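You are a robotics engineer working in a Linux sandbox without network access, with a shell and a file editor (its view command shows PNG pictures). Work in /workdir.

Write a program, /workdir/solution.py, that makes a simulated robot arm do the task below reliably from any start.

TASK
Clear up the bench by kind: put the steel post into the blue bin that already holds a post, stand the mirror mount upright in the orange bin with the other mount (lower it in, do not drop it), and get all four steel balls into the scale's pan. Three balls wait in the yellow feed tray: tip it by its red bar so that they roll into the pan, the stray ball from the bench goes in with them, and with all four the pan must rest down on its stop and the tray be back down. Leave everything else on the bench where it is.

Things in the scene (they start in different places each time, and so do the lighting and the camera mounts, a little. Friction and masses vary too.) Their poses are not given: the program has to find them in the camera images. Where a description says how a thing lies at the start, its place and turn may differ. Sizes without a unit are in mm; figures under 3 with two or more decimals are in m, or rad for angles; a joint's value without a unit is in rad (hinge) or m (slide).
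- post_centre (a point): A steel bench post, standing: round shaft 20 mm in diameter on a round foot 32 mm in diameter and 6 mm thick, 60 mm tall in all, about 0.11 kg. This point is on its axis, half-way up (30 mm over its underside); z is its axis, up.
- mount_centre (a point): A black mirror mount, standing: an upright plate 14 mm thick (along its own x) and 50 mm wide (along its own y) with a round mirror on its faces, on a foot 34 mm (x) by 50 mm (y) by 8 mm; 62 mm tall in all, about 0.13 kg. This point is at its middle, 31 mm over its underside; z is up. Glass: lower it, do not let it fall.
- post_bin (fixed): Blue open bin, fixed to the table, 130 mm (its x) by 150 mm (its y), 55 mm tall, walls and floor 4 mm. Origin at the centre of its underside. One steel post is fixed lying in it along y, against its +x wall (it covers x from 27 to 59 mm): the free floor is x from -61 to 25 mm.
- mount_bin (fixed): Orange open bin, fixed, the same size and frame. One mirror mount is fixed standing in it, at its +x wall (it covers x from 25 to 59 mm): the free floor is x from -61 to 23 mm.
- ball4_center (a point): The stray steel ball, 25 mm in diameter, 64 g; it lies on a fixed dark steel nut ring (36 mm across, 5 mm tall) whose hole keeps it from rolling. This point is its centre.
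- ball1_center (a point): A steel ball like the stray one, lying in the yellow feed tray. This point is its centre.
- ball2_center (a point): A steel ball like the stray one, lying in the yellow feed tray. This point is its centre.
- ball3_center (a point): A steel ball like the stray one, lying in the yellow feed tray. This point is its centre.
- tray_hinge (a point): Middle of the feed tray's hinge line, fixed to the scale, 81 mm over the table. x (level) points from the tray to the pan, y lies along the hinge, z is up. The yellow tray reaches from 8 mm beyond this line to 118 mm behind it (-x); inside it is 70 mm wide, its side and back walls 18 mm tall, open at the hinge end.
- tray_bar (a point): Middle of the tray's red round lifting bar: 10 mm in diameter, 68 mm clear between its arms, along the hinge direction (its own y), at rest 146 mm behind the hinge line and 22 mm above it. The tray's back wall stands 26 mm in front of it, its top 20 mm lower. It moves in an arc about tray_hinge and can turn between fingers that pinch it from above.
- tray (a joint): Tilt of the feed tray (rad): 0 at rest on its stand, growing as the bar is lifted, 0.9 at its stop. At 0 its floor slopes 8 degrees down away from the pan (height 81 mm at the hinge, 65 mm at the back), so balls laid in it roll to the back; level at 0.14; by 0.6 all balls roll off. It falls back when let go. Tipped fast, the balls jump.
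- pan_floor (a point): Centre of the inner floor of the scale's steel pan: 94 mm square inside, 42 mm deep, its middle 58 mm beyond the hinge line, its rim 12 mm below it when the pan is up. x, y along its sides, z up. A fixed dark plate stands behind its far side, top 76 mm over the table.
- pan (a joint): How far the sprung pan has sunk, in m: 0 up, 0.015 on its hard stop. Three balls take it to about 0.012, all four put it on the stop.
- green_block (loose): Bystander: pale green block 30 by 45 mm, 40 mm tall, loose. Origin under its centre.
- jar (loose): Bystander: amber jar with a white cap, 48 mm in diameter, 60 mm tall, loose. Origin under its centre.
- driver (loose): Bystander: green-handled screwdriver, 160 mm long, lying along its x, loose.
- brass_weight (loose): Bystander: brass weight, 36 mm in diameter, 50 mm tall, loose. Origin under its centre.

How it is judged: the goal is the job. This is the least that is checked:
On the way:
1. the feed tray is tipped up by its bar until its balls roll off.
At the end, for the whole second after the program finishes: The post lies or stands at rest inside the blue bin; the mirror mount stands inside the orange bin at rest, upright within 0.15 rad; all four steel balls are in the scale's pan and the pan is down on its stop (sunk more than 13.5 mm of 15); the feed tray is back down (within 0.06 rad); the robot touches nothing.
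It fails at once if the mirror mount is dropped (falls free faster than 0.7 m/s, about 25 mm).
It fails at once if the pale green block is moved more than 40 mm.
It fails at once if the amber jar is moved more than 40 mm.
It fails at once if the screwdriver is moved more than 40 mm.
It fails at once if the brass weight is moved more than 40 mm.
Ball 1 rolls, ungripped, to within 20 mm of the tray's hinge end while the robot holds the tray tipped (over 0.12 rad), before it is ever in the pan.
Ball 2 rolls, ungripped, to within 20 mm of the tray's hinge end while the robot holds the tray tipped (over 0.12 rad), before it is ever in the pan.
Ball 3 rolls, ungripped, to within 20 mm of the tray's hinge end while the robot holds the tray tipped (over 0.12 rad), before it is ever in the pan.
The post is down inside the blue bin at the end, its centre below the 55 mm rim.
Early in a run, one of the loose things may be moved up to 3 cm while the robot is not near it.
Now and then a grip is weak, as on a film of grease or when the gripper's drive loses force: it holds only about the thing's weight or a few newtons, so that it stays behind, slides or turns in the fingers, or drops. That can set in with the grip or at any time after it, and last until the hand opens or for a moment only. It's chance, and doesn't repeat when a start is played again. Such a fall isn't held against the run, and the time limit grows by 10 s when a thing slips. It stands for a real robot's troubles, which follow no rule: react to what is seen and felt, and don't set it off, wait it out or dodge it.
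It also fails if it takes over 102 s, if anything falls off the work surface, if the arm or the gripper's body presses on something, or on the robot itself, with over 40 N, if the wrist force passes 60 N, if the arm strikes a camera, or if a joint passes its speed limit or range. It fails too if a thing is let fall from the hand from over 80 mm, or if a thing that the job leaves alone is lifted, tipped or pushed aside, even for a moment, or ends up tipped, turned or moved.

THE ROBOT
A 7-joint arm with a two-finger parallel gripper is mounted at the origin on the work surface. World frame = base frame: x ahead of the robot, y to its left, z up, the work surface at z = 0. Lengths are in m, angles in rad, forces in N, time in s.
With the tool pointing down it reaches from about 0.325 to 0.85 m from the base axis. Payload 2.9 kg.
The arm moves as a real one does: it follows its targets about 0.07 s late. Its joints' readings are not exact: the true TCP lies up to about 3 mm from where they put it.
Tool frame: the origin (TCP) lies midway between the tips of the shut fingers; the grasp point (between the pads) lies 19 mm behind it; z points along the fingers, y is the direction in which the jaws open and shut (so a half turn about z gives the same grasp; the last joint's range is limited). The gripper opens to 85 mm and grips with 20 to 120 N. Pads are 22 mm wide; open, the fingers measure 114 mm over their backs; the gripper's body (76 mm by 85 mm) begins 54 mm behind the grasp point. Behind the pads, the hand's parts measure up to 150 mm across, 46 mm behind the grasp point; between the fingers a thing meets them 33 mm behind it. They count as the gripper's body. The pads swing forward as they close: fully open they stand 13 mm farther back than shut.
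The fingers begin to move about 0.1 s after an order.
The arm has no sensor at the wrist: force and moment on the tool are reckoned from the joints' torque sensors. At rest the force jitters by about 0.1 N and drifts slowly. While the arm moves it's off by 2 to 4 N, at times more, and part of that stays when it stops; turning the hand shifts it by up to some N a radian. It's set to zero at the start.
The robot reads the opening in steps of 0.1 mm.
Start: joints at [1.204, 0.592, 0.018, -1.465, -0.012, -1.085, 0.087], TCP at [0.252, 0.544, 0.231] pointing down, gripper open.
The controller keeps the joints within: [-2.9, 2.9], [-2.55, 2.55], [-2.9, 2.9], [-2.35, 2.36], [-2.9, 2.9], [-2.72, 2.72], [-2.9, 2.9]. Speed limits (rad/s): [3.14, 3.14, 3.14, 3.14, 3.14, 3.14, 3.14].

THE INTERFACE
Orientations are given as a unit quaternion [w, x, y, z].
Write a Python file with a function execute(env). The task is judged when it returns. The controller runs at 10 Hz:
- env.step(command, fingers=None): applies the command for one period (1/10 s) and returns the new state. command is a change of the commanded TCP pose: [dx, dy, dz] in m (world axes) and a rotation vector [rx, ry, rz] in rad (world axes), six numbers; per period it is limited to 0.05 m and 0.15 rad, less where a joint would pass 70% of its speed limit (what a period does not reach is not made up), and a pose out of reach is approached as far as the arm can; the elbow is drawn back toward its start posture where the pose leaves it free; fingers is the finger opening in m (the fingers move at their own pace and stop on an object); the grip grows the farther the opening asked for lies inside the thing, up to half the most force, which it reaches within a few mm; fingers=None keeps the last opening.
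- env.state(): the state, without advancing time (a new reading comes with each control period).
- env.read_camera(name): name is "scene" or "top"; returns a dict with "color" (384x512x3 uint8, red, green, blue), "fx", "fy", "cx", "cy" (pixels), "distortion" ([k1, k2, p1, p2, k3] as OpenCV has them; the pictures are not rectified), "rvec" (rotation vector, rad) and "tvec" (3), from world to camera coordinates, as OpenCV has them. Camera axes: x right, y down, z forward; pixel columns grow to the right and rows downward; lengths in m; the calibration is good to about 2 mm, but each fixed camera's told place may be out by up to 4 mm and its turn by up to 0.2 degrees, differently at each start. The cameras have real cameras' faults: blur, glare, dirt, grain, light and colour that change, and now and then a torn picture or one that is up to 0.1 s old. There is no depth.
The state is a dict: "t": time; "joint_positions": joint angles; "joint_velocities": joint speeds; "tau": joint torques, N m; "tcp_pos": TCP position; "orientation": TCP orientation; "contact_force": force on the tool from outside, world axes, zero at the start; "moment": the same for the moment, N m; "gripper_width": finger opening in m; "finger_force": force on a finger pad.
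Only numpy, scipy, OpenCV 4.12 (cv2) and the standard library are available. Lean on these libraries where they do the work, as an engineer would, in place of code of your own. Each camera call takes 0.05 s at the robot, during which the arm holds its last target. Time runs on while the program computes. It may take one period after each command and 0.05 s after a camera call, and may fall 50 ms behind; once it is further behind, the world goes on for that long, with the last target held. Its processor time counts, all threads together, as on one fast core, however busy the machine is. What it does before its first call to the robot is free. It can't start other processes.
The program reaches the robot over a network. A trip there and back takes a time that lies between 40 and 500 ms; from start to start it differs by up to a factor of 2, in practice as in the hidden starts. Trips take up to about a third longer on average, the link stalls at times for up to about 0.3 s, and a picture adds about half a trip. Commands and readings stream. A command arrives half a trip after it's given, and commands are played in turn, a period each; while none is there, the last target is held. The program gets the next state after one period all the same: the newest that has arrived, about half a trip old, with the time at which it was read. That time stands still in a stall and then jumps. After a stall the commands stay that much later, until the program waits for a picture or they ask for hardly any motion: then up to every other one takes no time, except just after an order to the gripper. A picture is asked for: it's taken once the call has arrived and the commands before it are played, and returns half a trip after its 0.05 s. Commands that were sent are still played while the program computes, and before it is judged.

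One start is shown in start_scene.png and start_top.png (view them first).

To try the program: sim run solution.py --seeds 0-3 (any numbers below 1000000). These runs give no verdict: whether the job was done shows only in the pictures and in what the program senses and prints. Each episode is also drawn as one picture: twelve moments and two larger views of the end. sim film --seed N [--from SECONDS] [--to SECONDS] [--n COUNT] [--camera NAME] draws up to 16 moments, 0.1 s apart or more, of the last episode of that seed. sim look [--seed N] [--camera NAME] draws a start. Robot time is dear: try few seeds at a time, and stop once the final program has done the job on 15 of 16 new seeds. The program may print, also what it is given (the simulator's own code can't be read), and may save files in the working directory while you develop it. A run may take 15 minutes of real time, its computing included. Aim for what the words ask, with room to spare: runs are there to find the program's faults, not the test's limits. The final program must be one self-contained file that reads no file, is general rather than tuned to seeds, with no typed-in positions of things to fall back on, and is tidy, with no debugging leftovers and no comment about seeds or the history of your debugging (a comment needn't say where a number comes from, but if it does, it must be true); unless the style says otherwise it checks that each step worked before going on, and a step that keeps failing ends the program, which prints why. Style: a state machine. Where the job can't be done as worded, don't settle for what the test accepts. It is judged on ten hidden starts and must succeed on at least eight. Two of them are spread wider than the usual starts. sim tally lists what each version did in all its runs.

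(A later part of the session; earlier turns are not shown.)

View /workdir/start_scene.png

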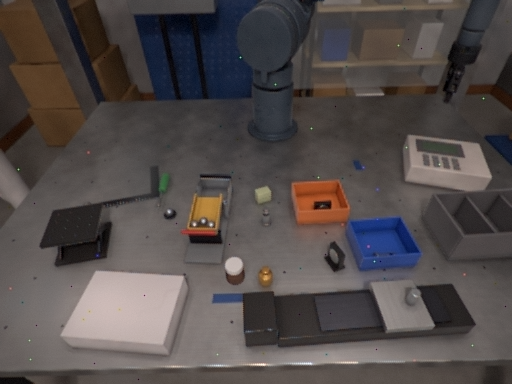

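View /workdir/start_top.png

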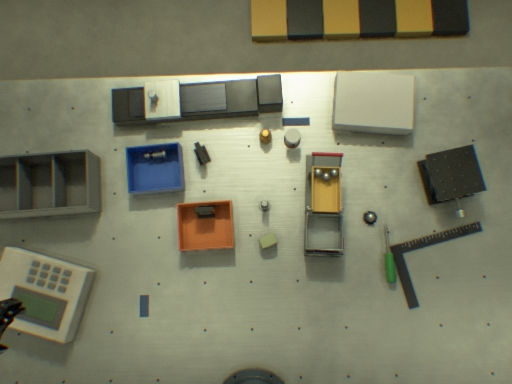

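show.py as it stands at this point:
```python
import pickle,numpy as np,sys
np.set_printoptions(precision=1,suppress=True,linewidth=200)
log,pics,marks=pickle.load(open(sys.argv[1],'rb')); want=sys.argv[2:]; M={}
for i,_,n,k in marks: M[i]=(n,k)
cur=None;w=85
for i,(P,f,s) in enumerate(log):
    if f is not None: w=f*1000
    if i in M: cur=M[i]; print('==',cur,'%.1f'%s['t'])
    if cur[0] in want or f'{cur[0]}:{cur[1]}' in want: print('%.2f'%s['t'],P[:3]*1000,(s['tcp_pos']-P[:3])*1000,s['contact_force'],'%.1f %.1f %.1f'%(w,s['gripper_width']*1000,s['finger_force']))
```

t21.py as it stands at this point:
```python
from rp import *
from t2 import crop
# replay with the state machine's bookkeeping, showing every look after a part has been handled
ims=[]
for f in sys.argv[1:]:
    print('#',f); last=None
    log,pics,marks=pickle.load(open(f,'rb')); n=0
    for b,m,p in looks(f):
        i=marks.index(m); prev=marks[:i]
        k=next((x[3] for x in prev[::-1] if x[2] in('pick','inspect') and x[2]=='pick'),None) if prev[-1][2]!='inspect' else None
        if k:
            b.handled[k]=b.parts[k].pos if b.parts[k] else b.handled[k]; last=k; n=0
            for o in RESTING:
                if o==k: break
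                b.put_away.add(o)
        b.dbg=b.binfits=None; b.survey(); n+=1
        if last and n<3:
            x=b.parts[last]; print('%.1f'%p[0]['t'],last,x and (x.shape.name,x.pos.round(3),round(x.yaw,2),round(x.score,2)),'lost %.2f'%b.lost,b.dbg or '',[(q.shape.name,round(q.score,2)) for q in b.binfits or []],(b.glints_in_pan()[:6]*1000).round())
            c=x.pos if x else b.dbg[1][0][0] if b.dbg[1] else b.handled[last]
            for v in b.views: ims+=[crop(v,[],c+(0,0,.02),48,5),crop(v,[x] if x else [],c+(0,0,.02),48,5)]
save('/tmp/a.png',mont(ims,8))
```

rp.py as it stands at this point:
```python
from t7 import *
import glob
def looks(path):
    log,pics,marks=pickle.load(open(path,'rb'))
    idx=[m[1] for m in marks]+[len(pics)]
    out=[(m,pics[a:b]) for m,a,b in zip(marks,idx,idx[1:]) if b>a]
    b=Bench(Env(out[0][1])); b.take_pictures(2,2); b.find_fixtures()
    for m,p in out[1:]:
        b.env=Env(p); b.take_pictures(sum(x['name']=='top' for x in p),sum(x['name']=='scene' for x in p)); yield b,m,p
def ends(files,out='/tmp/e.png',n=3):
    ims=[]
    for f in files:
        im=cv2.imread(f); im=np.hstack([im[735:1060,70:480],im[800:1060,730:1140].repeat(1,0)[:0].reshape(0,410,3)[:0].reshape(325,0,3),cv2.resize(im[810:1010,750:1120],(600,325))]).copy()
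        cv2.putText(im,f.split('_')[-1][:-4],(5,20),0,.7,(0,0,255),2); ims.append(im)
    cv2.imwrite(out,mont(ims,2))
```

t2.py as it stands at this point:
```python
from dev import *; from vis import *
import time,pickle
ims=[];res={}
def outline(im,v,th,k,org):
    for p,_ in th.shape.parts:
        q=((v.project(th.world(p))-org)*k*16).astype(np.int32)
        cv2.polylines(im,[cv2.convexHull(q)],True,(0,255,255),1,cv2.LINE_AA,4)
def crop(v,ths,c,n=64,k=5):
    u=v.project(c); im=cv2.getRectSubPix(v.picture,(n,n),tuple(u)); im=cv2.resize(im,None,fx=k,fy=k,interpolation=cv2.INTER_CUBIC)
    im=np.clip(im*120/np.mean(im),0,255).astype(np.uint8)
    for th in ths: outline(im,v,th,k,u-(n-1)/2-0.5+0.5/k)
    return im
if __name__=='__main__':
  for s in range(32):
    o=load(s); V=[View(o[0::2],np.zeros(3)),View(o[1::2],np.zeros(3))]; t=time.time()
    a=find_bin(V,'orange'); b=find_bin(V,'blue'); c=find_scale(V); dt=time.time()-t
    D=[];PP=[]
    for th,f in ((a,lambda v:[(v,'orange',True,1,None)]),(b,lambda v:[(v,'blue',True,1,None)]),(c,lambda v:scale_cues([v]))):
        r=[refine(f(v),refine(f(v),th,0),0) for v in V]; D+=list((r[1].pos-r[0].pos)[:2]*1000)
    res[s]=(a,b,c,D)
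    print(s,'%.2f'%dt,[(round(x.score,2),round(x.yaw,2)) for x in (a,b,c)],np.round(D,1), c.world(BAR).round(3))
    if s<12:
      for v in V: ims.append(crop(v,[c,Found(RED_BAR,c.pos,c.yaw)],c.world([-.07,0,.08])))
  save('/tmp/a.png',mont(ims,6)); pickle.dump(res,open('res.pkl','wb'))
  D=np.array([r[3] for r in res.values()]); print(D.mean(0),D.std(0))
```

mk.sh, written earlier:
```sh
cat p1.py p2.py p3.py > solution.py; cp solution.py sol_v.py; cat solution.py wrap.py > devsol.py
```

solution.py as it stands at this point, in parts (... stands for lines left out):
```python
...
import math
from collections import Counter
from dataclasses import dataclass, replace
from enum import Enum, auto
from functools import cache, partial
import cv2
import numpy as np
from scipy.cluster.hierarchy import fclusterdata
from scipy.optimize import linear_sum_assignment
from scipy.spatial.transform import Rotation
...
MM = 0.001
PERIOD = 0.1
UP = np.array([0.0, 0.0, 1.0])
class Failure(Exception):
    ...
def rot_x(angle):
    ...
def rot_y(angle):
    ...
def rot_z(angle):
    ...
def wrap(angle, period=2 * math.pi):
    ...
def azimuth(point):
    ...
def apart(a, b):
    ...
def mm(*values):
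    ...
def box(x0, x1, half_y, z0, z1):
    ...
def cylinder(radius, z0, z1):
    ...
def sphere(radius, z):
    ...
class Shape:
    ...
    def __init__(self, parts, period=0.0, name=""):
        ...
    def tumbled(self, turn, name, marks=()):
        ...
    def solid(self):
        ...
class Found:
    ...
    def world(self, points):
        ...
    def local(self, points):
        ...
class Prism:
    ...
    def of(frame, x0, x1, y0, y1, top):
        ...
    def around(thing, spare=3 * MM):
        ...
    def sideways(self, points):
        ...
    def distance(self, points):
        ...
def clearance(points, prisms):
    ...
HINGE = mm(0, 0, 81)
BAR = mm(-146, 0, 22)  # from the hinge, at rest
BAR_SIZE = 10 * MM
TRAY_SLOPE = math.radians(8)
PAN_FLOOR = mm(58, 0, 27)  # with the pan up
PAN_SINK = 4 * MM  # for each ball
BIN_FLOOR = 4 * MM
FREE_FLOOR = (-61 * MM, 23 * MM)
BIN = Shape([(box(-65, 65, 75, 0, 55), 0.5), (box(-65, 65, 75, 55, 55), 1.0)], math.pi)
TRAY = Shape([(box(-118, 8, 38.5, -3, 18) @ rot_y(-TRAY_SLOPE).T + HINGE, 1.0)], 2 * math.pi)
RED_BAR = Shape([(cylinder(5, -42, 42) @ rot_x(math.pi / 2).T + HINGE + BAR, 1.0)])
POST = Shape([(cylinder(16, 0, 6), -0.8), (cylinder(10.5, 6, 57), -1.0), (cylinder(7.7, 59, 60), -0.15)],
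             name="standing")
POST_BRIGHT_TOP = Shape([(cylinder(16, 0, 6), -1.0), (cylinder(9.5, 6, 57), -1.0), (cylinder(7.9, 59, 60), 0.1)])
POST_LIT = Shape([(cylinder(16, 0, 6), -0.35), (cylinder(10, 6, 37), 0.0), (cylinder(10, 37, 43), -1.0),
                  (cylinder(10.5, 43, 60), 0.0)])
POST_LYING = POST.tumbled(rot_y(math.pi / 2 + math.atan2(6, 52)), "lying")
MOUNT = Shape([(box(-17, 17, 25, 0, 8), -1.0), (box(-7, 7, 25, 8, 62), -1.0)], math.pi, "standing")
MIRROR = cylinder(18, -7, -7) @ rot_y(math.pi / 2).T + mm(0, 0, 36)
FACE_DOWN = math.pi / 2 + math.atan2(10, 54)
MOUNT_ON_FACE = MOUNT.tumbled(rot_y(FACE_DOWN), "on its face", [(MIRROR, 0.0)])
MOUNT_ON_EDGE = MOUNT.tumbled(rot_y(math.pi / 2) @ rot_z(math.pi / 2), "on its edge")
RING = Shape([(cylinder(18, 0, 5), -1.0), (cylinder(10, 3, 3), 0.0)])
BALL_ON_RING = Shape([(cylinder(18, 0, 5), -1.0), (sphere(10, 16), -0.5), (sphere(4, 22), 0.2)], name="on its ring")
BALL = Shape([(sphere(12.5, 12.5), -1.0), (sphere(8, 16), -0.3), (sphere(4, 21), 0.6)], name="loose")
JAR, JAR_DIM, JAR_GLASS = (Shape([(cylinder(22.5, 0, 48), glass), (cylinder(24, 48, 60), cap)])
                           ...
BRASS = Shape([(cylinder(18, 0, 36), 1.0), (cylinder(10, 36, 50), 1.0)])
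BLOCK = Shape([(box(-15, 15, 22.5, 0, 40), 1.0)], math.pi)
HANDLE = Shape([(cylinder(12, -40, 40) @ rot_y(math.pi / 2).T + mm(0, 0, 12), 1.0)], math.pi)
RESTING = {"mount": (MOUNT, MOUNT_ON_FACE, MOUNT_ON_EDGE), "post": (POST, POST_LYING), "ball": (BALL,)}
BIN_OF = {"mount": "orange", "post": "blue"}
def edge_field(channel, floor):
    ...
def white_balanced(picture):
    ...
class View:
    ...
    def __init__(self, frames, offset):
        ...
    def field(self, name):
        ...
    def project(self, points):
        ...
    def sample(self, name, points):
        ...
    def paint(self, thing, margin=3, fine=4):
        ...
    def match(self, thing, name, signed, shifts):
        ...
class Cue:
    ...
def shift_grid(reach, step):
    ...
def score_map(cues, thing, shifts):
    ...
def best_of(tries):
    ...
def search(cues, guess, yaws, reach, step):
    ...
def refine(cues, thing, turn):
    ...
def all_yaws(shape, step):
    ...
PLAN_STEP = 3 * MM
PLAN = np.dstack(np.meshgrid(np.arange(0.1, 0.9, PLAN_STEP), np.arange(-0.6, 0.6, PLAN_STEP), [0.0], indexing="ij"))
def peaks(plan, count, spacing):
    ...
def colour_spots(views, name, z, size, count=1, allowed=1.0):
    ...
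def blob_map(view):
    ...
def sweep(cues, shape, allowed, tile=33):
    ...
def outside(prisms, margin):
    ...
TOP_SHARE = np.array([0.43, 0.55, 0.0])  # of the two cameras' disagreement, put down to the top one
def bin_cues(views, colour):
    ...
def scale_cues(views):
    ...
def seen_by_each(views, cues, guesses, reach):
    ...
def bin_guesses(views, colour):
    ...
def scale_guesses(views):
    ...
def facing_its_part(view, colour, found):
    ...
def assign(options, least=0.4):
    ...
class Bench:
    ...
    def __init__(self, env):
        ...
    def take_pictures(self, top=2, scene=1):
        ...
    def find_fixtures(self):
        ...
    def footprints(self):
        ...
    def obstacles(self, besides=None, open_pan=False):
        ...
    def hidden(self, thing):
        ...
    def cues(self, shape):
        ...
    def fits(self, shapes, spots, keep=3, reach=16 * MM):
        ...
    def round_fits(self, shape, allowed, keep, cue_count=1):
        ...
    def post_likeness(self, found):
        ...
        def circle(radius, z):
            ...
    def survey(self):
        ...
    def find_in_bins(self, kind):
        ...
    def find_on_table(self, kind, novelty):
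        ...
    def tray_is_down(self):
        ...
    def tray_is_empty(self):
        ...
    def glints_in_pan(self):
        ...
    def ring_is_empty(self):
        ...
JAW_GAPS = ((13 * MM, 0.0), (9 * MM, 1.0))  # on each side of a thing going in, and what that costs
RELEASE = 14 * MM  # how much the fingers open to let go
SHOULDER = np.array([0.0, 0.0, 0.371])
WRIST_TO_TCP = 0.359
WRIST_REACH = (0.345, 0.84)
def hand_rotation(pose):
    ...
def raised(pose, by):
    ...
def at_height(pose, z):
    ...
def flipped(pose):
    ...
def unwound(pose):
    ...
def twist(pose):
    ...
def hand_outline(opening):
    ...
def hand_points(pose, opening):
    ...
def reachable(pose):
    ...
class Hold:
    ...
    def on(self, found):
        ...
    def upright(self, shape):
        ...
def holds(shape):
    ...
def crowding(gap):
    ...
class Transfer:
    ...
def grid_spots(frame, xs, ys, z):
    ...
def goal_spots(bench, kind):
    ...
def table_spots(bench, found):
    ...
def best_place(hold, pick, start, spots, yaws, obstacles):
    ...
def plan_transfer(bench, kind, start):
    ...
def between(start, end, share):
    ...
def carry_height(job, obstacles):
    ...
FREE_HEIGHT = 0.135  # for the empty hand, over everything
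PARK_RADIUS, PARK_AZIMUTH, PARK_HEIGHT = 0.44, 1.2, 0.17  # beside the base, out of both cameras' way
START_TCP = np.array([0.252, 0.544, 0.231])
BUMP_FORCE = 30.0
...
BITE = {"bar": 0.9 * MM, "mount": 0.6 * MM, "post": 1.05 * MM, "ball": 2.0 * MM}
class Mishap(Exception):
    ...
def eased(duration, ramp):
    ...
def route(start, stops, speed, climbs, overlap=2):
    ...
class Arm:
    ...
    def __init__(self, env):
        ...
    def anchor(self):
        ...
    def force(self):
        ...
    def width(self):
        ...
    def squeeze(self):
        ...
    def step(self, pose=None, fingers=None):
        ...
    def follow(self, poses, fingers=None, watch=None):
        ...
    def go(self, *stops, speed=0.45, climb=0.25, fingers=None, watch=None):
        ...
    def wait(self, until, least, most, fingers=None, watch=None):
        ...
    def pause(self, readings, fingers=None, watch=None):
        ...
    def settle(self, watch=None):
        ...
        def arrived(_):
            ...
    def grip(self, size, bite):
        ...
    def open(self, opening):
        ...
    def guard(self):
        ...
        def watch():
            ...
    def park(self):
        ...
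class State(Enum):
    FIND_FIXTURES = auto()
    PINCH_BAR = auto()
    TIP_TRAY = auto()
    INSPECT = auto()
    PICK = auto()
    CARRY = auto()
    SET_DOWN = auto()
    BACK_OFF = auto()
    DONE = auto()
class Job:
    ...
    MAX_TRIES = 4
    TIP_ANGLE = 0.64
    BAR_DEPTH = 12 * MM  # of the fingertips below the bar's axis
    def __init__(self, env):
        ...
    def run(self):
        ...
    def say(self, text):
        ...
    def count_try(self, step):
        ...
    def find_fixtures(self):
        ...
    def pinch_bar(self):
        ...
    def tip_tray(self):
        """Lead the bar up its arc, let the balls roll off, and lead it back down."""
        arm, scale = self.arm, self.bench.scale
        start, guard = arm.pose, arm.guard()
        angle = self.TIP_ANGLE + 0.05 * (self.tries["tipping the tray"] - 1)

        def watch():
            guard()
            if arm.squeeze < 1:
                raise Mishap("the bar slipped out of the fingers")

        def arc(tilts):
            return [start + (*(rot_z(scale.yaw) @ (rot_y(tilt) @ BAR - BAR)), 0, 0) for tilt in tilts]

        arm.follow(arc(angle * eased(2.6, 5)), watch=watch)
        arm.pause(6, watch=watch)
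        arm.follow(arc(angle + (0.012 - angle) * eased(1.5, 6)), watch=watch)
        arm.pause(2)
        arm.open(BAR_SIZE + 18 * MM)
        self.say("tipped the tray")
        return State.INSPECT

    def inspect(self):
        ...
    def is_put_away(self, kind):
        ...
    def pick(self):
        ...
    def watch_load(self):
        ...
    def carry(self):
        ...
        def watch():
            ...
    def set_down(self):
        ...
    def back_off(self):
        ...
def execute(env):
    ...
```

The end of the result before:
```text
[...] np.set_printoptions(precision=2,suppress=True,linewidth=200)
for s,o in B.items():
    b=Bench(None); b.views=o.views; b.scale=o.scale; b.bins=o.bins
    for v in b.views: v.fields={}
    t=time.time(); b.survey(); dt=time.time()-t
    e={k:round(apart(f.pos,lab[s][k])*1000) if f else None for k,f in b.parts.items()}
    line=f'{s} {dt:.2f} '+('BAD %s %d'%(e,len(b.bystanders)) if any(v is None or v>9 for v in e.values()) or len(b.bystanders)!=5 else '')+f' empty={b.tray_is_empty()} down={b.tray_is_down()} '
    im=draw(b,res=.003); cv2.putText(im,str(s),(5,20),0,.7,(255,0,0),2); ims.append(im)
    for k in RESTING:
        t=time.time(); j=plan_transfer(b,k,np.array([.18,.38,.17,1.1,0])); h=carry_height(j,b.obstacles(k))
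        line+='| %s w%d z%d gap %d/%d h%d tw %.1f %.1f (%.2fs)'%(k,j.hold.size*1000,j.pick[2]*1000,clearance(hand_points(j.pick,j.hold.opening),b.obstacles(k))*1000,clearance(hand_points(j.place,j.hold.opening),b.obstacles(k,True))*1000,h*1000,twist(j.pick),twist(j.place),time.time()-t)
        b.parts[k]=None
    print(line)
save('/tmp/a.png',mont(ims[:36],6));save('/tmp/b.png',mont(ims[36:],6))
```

```bash
cd /workdir && grep -n "def execute" -A45 exp2.py | tail -60; python show.py runs/r231854286.pkl set_down:ball | tail -40; python - <<'E'
import pickle,numpy as np
np.set_printoptions(precision=1,suppress=True,linewidth=200)
log,pics,marks=pickle.load(open('/workdir/runs/r231854286.pkl','rb'))
for a,b in zip(marks,marks[1:]+[(len(log),)]):
    print(a,log[min(a[0],len(log)-1)][2]['t'], max(l[0][2] for l in log[a[0]:b[0]]) if b[0]>a[0] else '')
E
```

```text
1173:def execute(env):
1174-    try:
1175-        Job(env).run()
1176-    except Failure as failure:
1177-        print(f"giving up: {failure}")
1178-
1179-
1180:def execute(env):
1181-    np.set_printoptions(precision=1,suppress=True)
1182-    j=Job(env); arm=j.arm; print(arm.state['t'],arm.state['tcp_pos']*1000,arm.state['orientation']*1000); arm.anchor=lambda:None
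1183-    j.find_fixtures(); j.bench.take_pictures(); j.bench.survey()
1184-    for kind in ('mount','post'):
1185-        t=plan_transfer(j.bench,kind,arm.pose); p=at_height(t.pick,.036); size=t.hold.size
1186-        arm.go(at_height(arm.pose,.135),at_height(p,.135),fingers=t.hold.opening); arm.pause(4); dev=[]
1187-        arm.go(p,climb=.09,watch=lambda:dev.append(np.round((arm.state['tcp_pos']-p[:3])[:2]*1000).tolist())); print(dev)
1188-        for sq in (.6,1.0,1.4):
1189-            arm.pause(3,size+4*MM); f0=arm.force
1190-            for w in (2,1,0,-sq): arm.step(fingers=size+w*MM)
1191-            arm.pause(6); print(kind,size,sq,'%.1f %.1f'%(arm.width*1000,arm.squeeze),(arm.state['tcp_pos']-arm.pose[:3])*1000); F=[]
1192-            w=lambda:F.append(round(float((arm.force-f0)[2])))
1193-            arm.go(raised(arm.pose,-.006),climb=.03,watch=w); arm.pause(7,watch=w); print(F,arm.squeeze)
1194-            if max(F)>36: break
1195-        arm.open(t.hold.opening)
1196-    arm.go(at_height(arm.pose,.135))
== ('pinch_bar', None) 2.1
== ('tip_tray', None) 8.5
== ('inspect', None) 14.7
== ('pick', 'mount') 18.9
== ('carry', 'mount') 23.5
== ('set_down', 'mount') 25.8
== ('inspect', 'mount') 27.8
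== ('pick', 'post') 31.7
== ('carry', 'post') 36.1
== ('set_down', 'post') 38.8
== ('inspect', 'post') 40.7
== ('pick', 'ball') 43.9
== ('carry', 'ball') 49.3
== ('set_down', 'ball') 51.5
51.52 [ 537.1 -189.6  106.9] [1.7 1.2 3.2] [0.8 4.1 0.6] 23.0 23.3 17.5
51.61 [ 537.1 -189.6  100.4] [1.3 1.1 9. ] [ 2.3  4.3 -0. ] 23.0 23.3 17.5
51.72 [ 537.1 -189.6   91.8] [ 0.5  0.3 17.5] [ 2.2  3.6 -1. ] 23.0 23.3 17.5
51.78 [ 537.1 -189.6   83.2] [ 0.4  0.3 26. ] [ 2.8  3.2 -0.4] 23.0 23.3 17.5
51.92 [ 537.1 -189.6   74.6] [-2.1  0.9 30.4] [2.1 6.2 1. ] 23.0 23.3 17.5
52.00 [ 537.1 -189.6   67.3] [-0.4  0.5 31.2] [ 0.4  4.3 -0.2] 23.0 23.3 17.5
52.11 [ 537.1 -189.6   62.8] [ 2.4 -0.  25.7] [1.2 5.2 0.2] 23.0 23.3 17.5
52.21 [ 537.1 -189.6   59.5] [ 3.3 -0.3 20.1] [1.9 6.3 0.3] 23.0 23.3 17.5
52.31 [ 537.1 -189.6   56.2] [ 1.4  0.2 14.4] [1.9 4.  0.7] 23.0 23.3 17.5
52.40 [ 537.1 -189.6   53.8] [ 0.4  0.5 10.8] [ 2.9  4.7 -0.6] 23.0 23.3 17.5
52.46 [ 537.1 -189.6   53. ] [0.3 0.5 9.2] [ 2.5  4.4 -0. ] 23.0 23.3 17.5
52.60 [ 537.1 -189.6   53. ] [0.8 0.3 5.7] [1.9 4.8 0.5] 23.0 23.3 17.5
52.70 [ 537.1 -189.6   53. ] [0.8 0.3 2.9] [2.  2.4 2.3] 23.0 23.3 17.5
52.81 [ 537.1 -189.6   53. ] [0.1 0.5 0.4] [2.5 4.9 1.7] 39.0 23.3 17.5
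52.90 [ 537.1 -189.6   53. ] [-0.5  0.6 -0.2] [2.  5.3 1.2] 39.0 23.3 17.5
53.01 [ 537.1 -189.6   53. ] [-0.8  0.7  0. ] [2.  4.3 0.9] 39.0 23.3 17.5
53.11 [ 537.1 -189.6   53. ] [-1.1  0.8  0.1] [1.4 3.8 0.7] 39.0 24.8 0.0
53.18 [ 537.1 -189.6   53. ] [-1.2  0.8  0.3] [1.9 4.6 0.7] 39.0 35.4 0.0
== ('inspect', 'ball') 53.3
(0, 0, 'find_fixtures', None) 2.0583 
(0, 4, 'pinch_bar', None) 2.0583 0.23063636363636364
(64, 4, 'tip_tray', None) 8.5 0.1738366411123637
(126, 4, 'inspect', None) 14.7 0.17
(149, 7, 'pick', 'mount') 18.8833 0.16980555555555557
(195, 7, 'carry', 'mount') 23.4833 0.108
(218, 7, 'set_down', 'mount') 25.7917 0.10575
(238, 7, 'inspect', 'mount') 27.7833 0.17000000000000004
(257, 10, 'pick', 'post') 31.6583 0.16973484848484852
(302, 10, 'carry', 'post') 36.125 0.097
(328, 10, 'set_down', 'post') 38.7583 0.09482142857142857
(348, 10, 'inspect', 'post') 40.7417 0.17
(363, 13, 'pick', 'ball') 43.9 0.1698464912280702
(417, 13, 'carry', 'ball') 49.3 0.10900000000000001
(439, 13, 'set_down', 'ball') 51.5167 0.10685000000000001
(457, 13, 'inspect', 'ball') 53.3 0.17
```

```bash
cd /workdir && python - <<'E'
s=open('p3.py').read()
s=s.replace('''        arm.follow(arc(angle * eased(2.6, 5)), watch=watch)
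        arm.pause(6, watch=watch)
''','''        arm.follow(arc(np.interp(4.2 * eased(4.2, 5), (0.0, 0.6, 3.0, 4.2), (0.0, 0.13, 0.33, angle))), watch=watch)
        arm.pause(4, watch=watch)
''').replace('"""Lead the bar up its arc, let the balls roll off, and lead it back down."""','"""Lead the bar up its arc, slowly past level so that the balls roll off gently, and back down."""')
open('p3.py','w').write(s)
E
sh mk.sh; (cat solution.py; cat <<'E'
def execute(env):
    j=Job(env); j.find_fixtures(); j.pinch_bar(); j.tip_tray(); j.arm.go(at_height(j.arm.pose,.14))
E
) > exp3.py; sim run exp3.py --seeds 9; sim tally | tail -3; sim film --seed 9 --from 8.5 --to 14.5 --n 12
```

```bash
cd /workdir && python t21.py runs/r427561017.pkl runs/r469558426.pkl runs/r456853294.pkl runs/r464598987.pkl 2>&1 | cut -c1-600
```

```text
seed 9: ran (17.75 s, 0.88 s of it while the program computed)
  peaks (forces smoothed over 0.04 s; joint_speed as a share of its limit): {'wrist_N': 21.86, 'joint_speed': 0.25}
  printed:
     15.8 s  tipped the tray
seed 9 drawn, picture: /workdir/pics/film_78_9.png
1 run
version 7, injsol.py: 4 runs, on seeds 5-8; peak wrist force 22 N, highest fall 78 mm, largest shift of a thing to be left alone 0 mm
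version 8, exp3.py: 1 runs, on seeds 9; peak wrist force 22 N, highest fall 72 mm, largest shift of a thing to be left alone 0 mm
The program as it stands hasn't run.
picture: /workdir/pics/part_0_9.png
```

```text
# runs/r427561017.pkl
28.3 mount ('on its edge', array([0.438, 0.323, 0.004]), np.float64(1.22), 0.58) lost 0.89  [('standing', 0.48), ('on its face', 0.46), ('on its edge', 0.58)] [66. 62. 32. 15.  3.]
# runs/r469558426.pkl
29.7 mount ('standing', array([ 0.428, -0.266,  0.   ]), np.float64(2.19), 0.86) lost 0.21 ([('standing', array([ 0.428, -0.266,  0.   ]), np.float64(2.19), 0.86), ('standing', array([0.625, 0.078, 0.   ]), np.float64(1.86), 0.45), ('on its face', array([ 0.44, -0.28,  0.  ]), np.float64(5.37), 0.34), ('on its face', array([0.612, 0.05 , 0.   ]), np.float64(4.26), 0.29), ('on its edge', array([ 0.438, -0.271,  0.   ]), np.float64(0.47), 0.43), ('on its edge', array([0.588, 0.062, 0.   ]), np.float64(3.53), 0.37)], [(array([0.142, 0.471, 0.   ]), 0.08240000158548355), (array([0.127, 0.546, 0.  
44.7 mount ('standing', array([0.571, 0.254, 0.004]), np.float64(0.0), 0.82) lost 0.93  [('standing', 0.82), ('on its face', 0.36), ('on its edge', 0.69)] [39. 18. 16. 12.  8.  3.]
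55.5 post None lost 0.16 ([('standing', array([0.144, 0.465, 0.   ]), np.float64(0.0), 0.43), ('standing', array([0.463, 0.273, 0.   ]), np.float64(0.0), 0.39), ('lying', array([0.141, 0.482, 0.   ]), np.float64(1.98), 0.43), ('lying', array([0.474, 0.26 , 0.   ]), np.float64(1.86), 0.34)], [(array([0.154, 0.456, 0.   ]), 0.08969999849796295), (array([0.466, 0.27 , 0.   ]), 0.04960000142455101), (array([0.121, 0.597, 0.   ]), 0.024399999529123306)]) [] [38. 20. 18. 12.  8.  4.]
57.2 post None lost 0.14 ([('standing', array([0.144, 0.459, 0.   ]), np.float64(0.0), 0.46), ('standing', array([0.463, 0.273, 0.   ]), np.float64(0.0), 0.37), ('lying', array([0.14 , 0.478, 0.   ]), np.float64(1.98), 0.42), ('lying', array([0.916, 0.019, 0.   ]), np.float64(1.46), 0.43)], [(array([0.154, 0.45 , 0.   ]), 0.08889999985694885), (array([0.466, 0.273, 0.   ]), 0.0502999983727932), (array([ 0.898, -0.009,  0.   ]), 0.007000000216066837)]) [] [41. 19. 18. 12.  9.  6.]
# runs/r456853294.pkl
27.7 mount ('on its face', array([0.717, 0.162, 0.   ]), np.float64(0.55), 0.93) lost 0.03 ([('standing', array([0.69 , 0.149, 0.   ]), np.float64(0.59), 0.56), ('standing', array([0.69 , 0.149, 0.   ]), np.float64(0.56), 0.56), ('on its face', array([0.717, 0.162, 0.   ]), np.float64(0.55), 0.93), ('on its face', array([0.672, 0.14 , 0.   ]), np.float64(3.53), 0.41), ('on its edge', array([0.692, 0.152, 0.   ]), np.float64(5.43), 0.52), ('on its edge', array([0.169, 0.495, 0.   ]), np.float64(3.18), 0.47)], [(array([0.187, 0.477, 0.   ]), 0.08889999985694885), (array([0.715, 0.147, 0.   ]), 0
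40.0 mount None lost 0.02 ([('standing', array([0.176, 0.524, 0.   ]), np.float64(-0.15), 0.4), ('standing', array([0.691, 0.161, 0.   ]), np.float64(0.03), 0.1), ('on its face', array([0.187, 0.518, 0.   ]), np.float64(1.43), 0.26), ('on its face', array([0.705, 0.164, 0.   ]), np.float64(0.0), 0.08), ('on its edge', array([0.175, 0.525, 0.   ]), np.float64(1.52), 0.44), ('on its edge', array([0.701, 0.189, 0.   ]), np.float64(1.46), 0.15)], [(array([0.1  , 0.438, 0.   ]), 0.0771000012755394), (array([0.16 , 0.582, 0.   ]), 0.07020000368356705), (array([0.16 , 0.501, 0.   ]), 0.05790000036358
42.0 mount None lost 0.02 ([('standing', array([0.173, 0.527, 0.   ]), np.float64(-0.15), 0.41), ('standing', array([0.691, 0.161, 0.   ]), np.float64(0.03), 0.1), ('on its face', array([0.181, 0.515, 0.   ]), np.float64(5.66), 0.19), ('on its face', array([0.694, 0.193, 0.   ]), np.float64(1.57), 0.11), ('on its edge', array([0.173, 0.527, 0.   ]), np.float64(1.49), 0.43), ('on its edge', array([0.701, 0.192, 0.   ]), np.float64(1.43), 0.14)], [(array([0.154, 0.591, 0.   ]), 0.08179999887943268), (array([0.1  , 0.441, 0.   ]), 0.06759999692440033), (array([0.157, 0.504, 0.   ]), 0.06080000102
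# runs/r464598987.pkl
29.0 mount ('on its edge', array([ 0.468, -0.125,  0.   ]), np.float64(1.43), 0.63) lost 0.05 ([('standing', array([ 0.481, -0.087,  0.   ]), np.float64(2.33), 0.53), ('standing', array([ 0.483, -0.084,  0.   ]), np.float64(2.39), 0.54), ('on its face', array([ 0.447, -0.126,  0.   ]), np.float64(1.37), 0.49), ('on its face', array([ 0.493, -0.11 ,  0.   ]), np.float64(-0.06), 0.27), ('on its edge', array([ 0.468, -0.125,  0.   ]), np.float64(1.43), 0.63), ('on its edge', array([ 0.471, -0.113,  0.   ]), np.float64(4.43), 0.61)], [(array([0.163, 0.465, 0.   ]), 0.07980000227689743), (array([ 0
45.1 mount ('standing', array([ 0.467, -0.143,  0.   ]), np.float64(1.46), 0.56) lost 0.05 ([('standing', array([ 0.467, -0.143,  0.   ]), np.float64(1.46), 0.56), ('standing', array([0.168, 0.51 , 0.   ]), np.float64(1.54), 0.4), ('on its face', array([0.168, 0.546, 0.   ]), np.float64(1.69), 0.39), ('on its face', array([0.141, 0.472, 0.   ]), np.float64(4.52), 0.32), ('on its edge', array([0.172, 0.506, 0.   ]), np.float64(0.79), 0.53), ('on its edge', array([ 0.459, -0.15 ,  0.   ]), np.float64(3.03), 0.51)], [(array([0.178, 0.537, 0.   ]), 0.09359999746084213), (array([0.163, 0.48 , 0.   
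58.1 mount ('on its face', array([0.486, 0.141, 0.   ]), np.float64(5.54), 0.8) lost 0.06 ([('standing', array([ 0.467, -0.143,  0.   ]), np.float64(1.43), 0.57), ('standing', array([0.163, 0.538, 0.   ]), np.float64(2.74), 0.41), ('on its face', array([0.486, 0.141, 0.   ]), np.float64(5.54), 0.8), ('on its face', array([0.151, 0.547, 0.   ]), np.float64(1.55), 0.35), ('on its edge', array([0.478, 0.157, 0.   ]), np.float64(0.73), 0.51), ('on its edge', array([ 0.46 , -0.149,  0.   ]), np.float64(3.06), 0.51)], [(array([0.157, 0.573, 0.   ]), 0.08619999885559082), (array([0.163, 0.516, 0.   ]
```

View /workdir/pics/part_0_9.png

View /tmp/a.png

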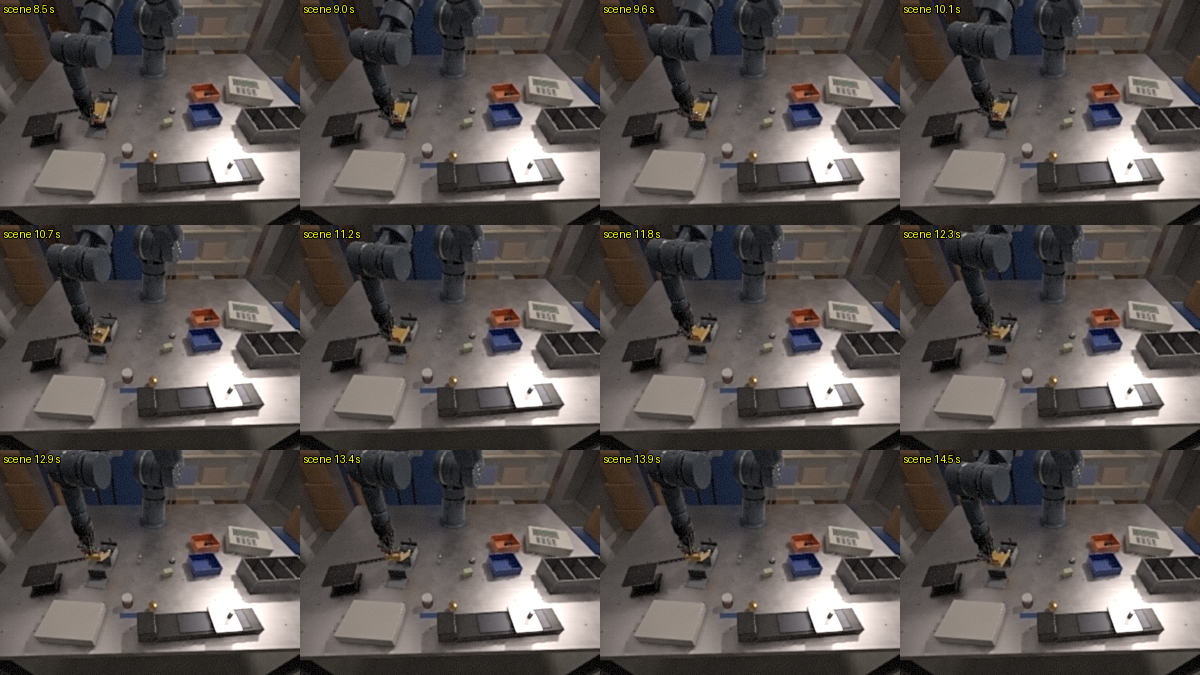

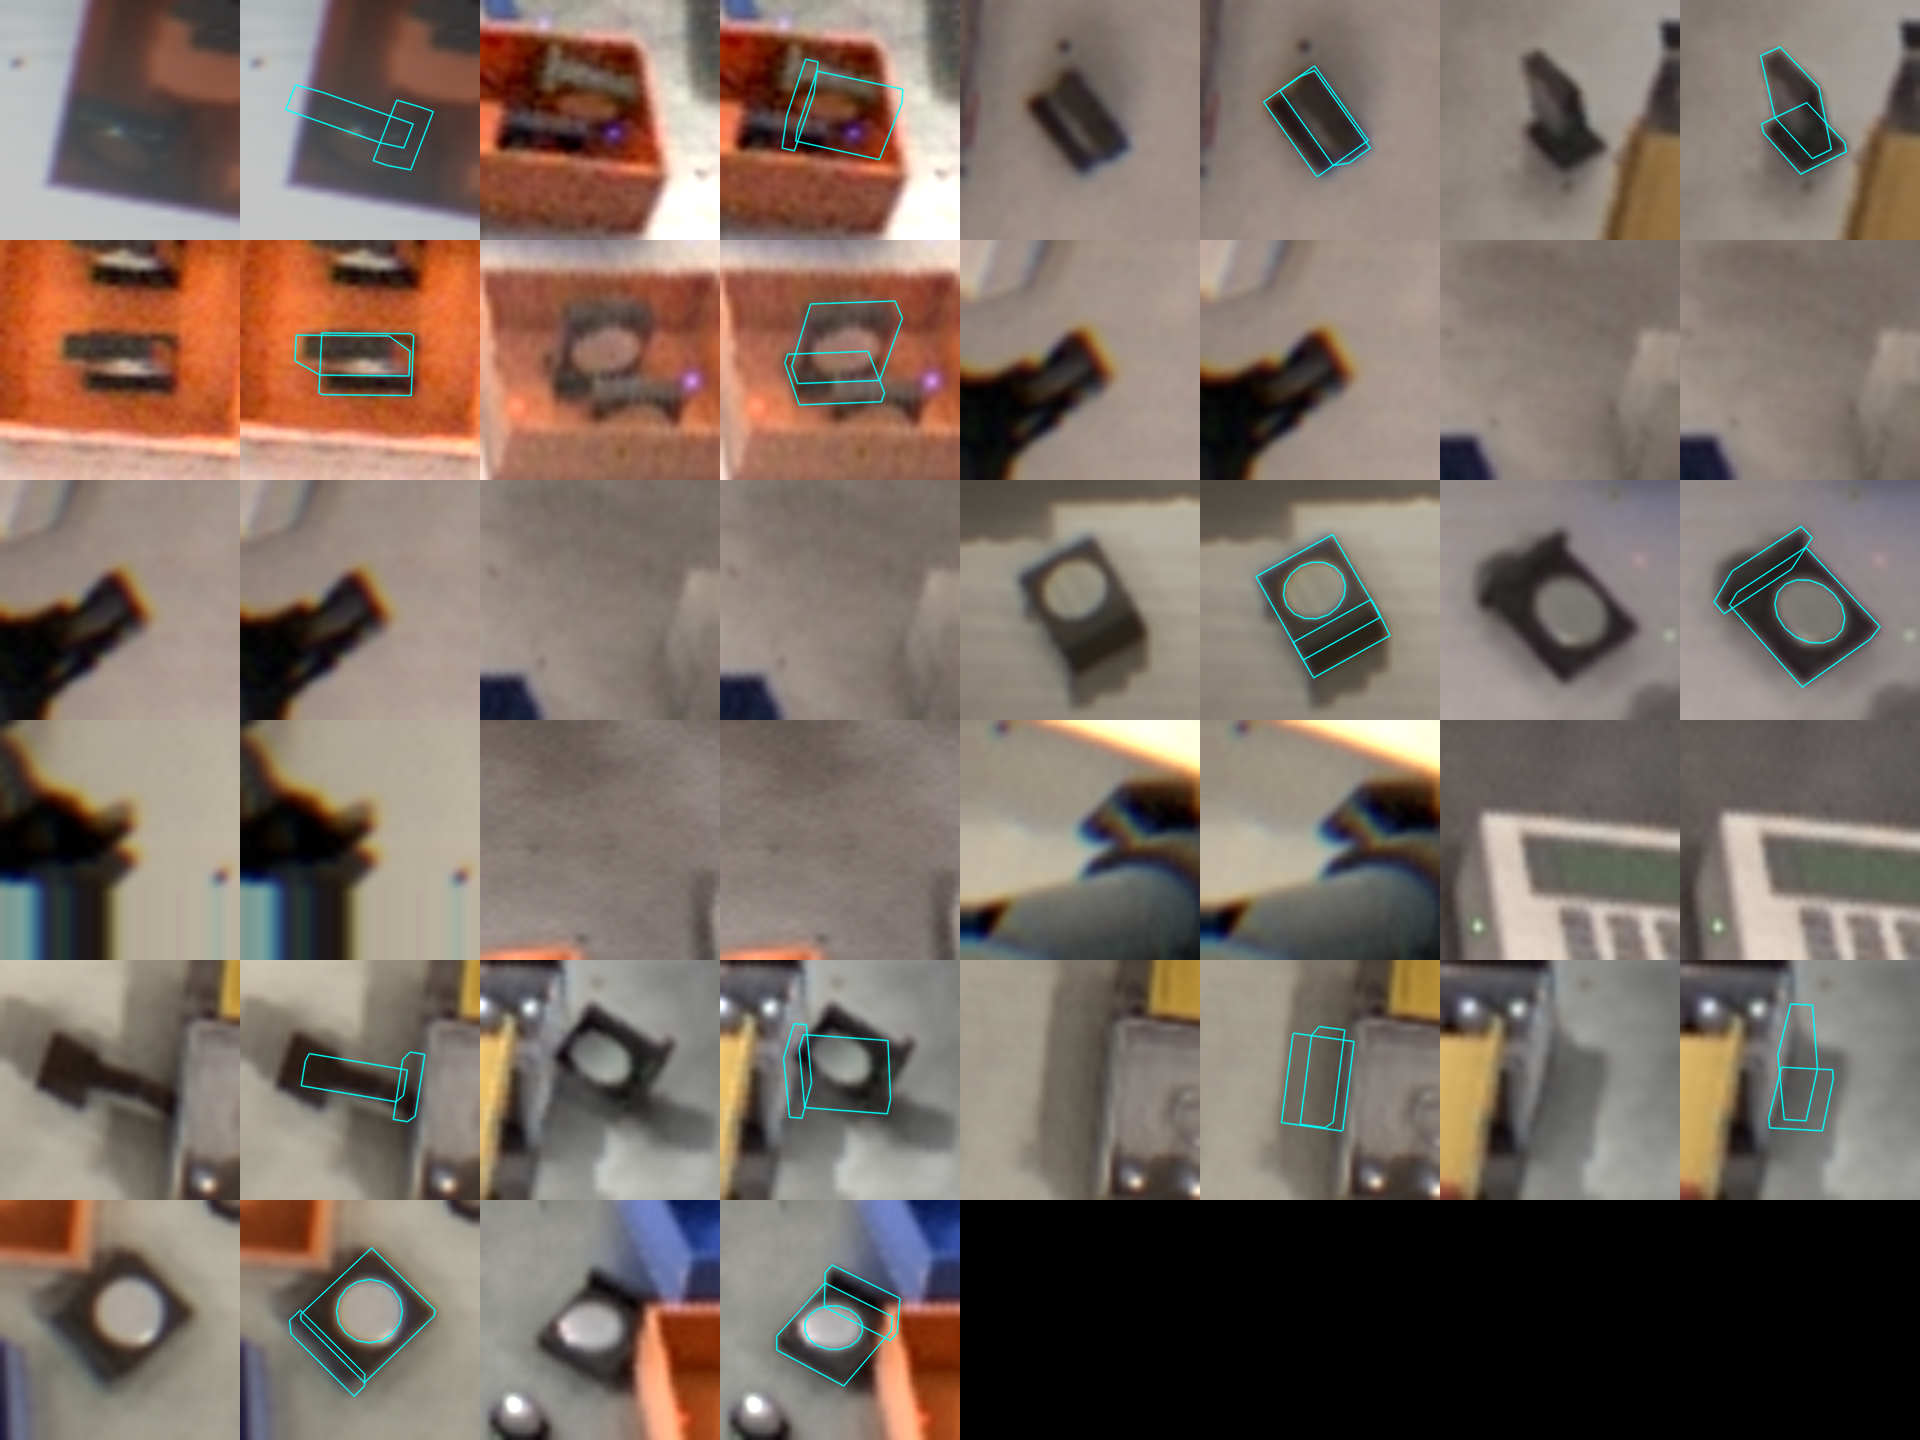

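```bash
cd /workdir && cat > t22.py <<'E'
from rp import *
from t2 import crop
L=[(b.views,b) for b,m,p in looks('runs/r469558426.pkl')]
ims=[]
for V,b in L[-2:]:
    for v in V: ims.append(crop(v,[],np.array([.466,.27,.01]),48,8))
for s in range(8):
    b=Bench(Env(load(s))); b.take_pictures(2,2); b.find_fixtures()
    ims.append(crop(b.views[0],[],b.bins['blue'].world(mm(43,0,15)),48,8))
save('/tmp/a.png',mont(ims,4))
E
python t22.py
```

View /tmp/a.png

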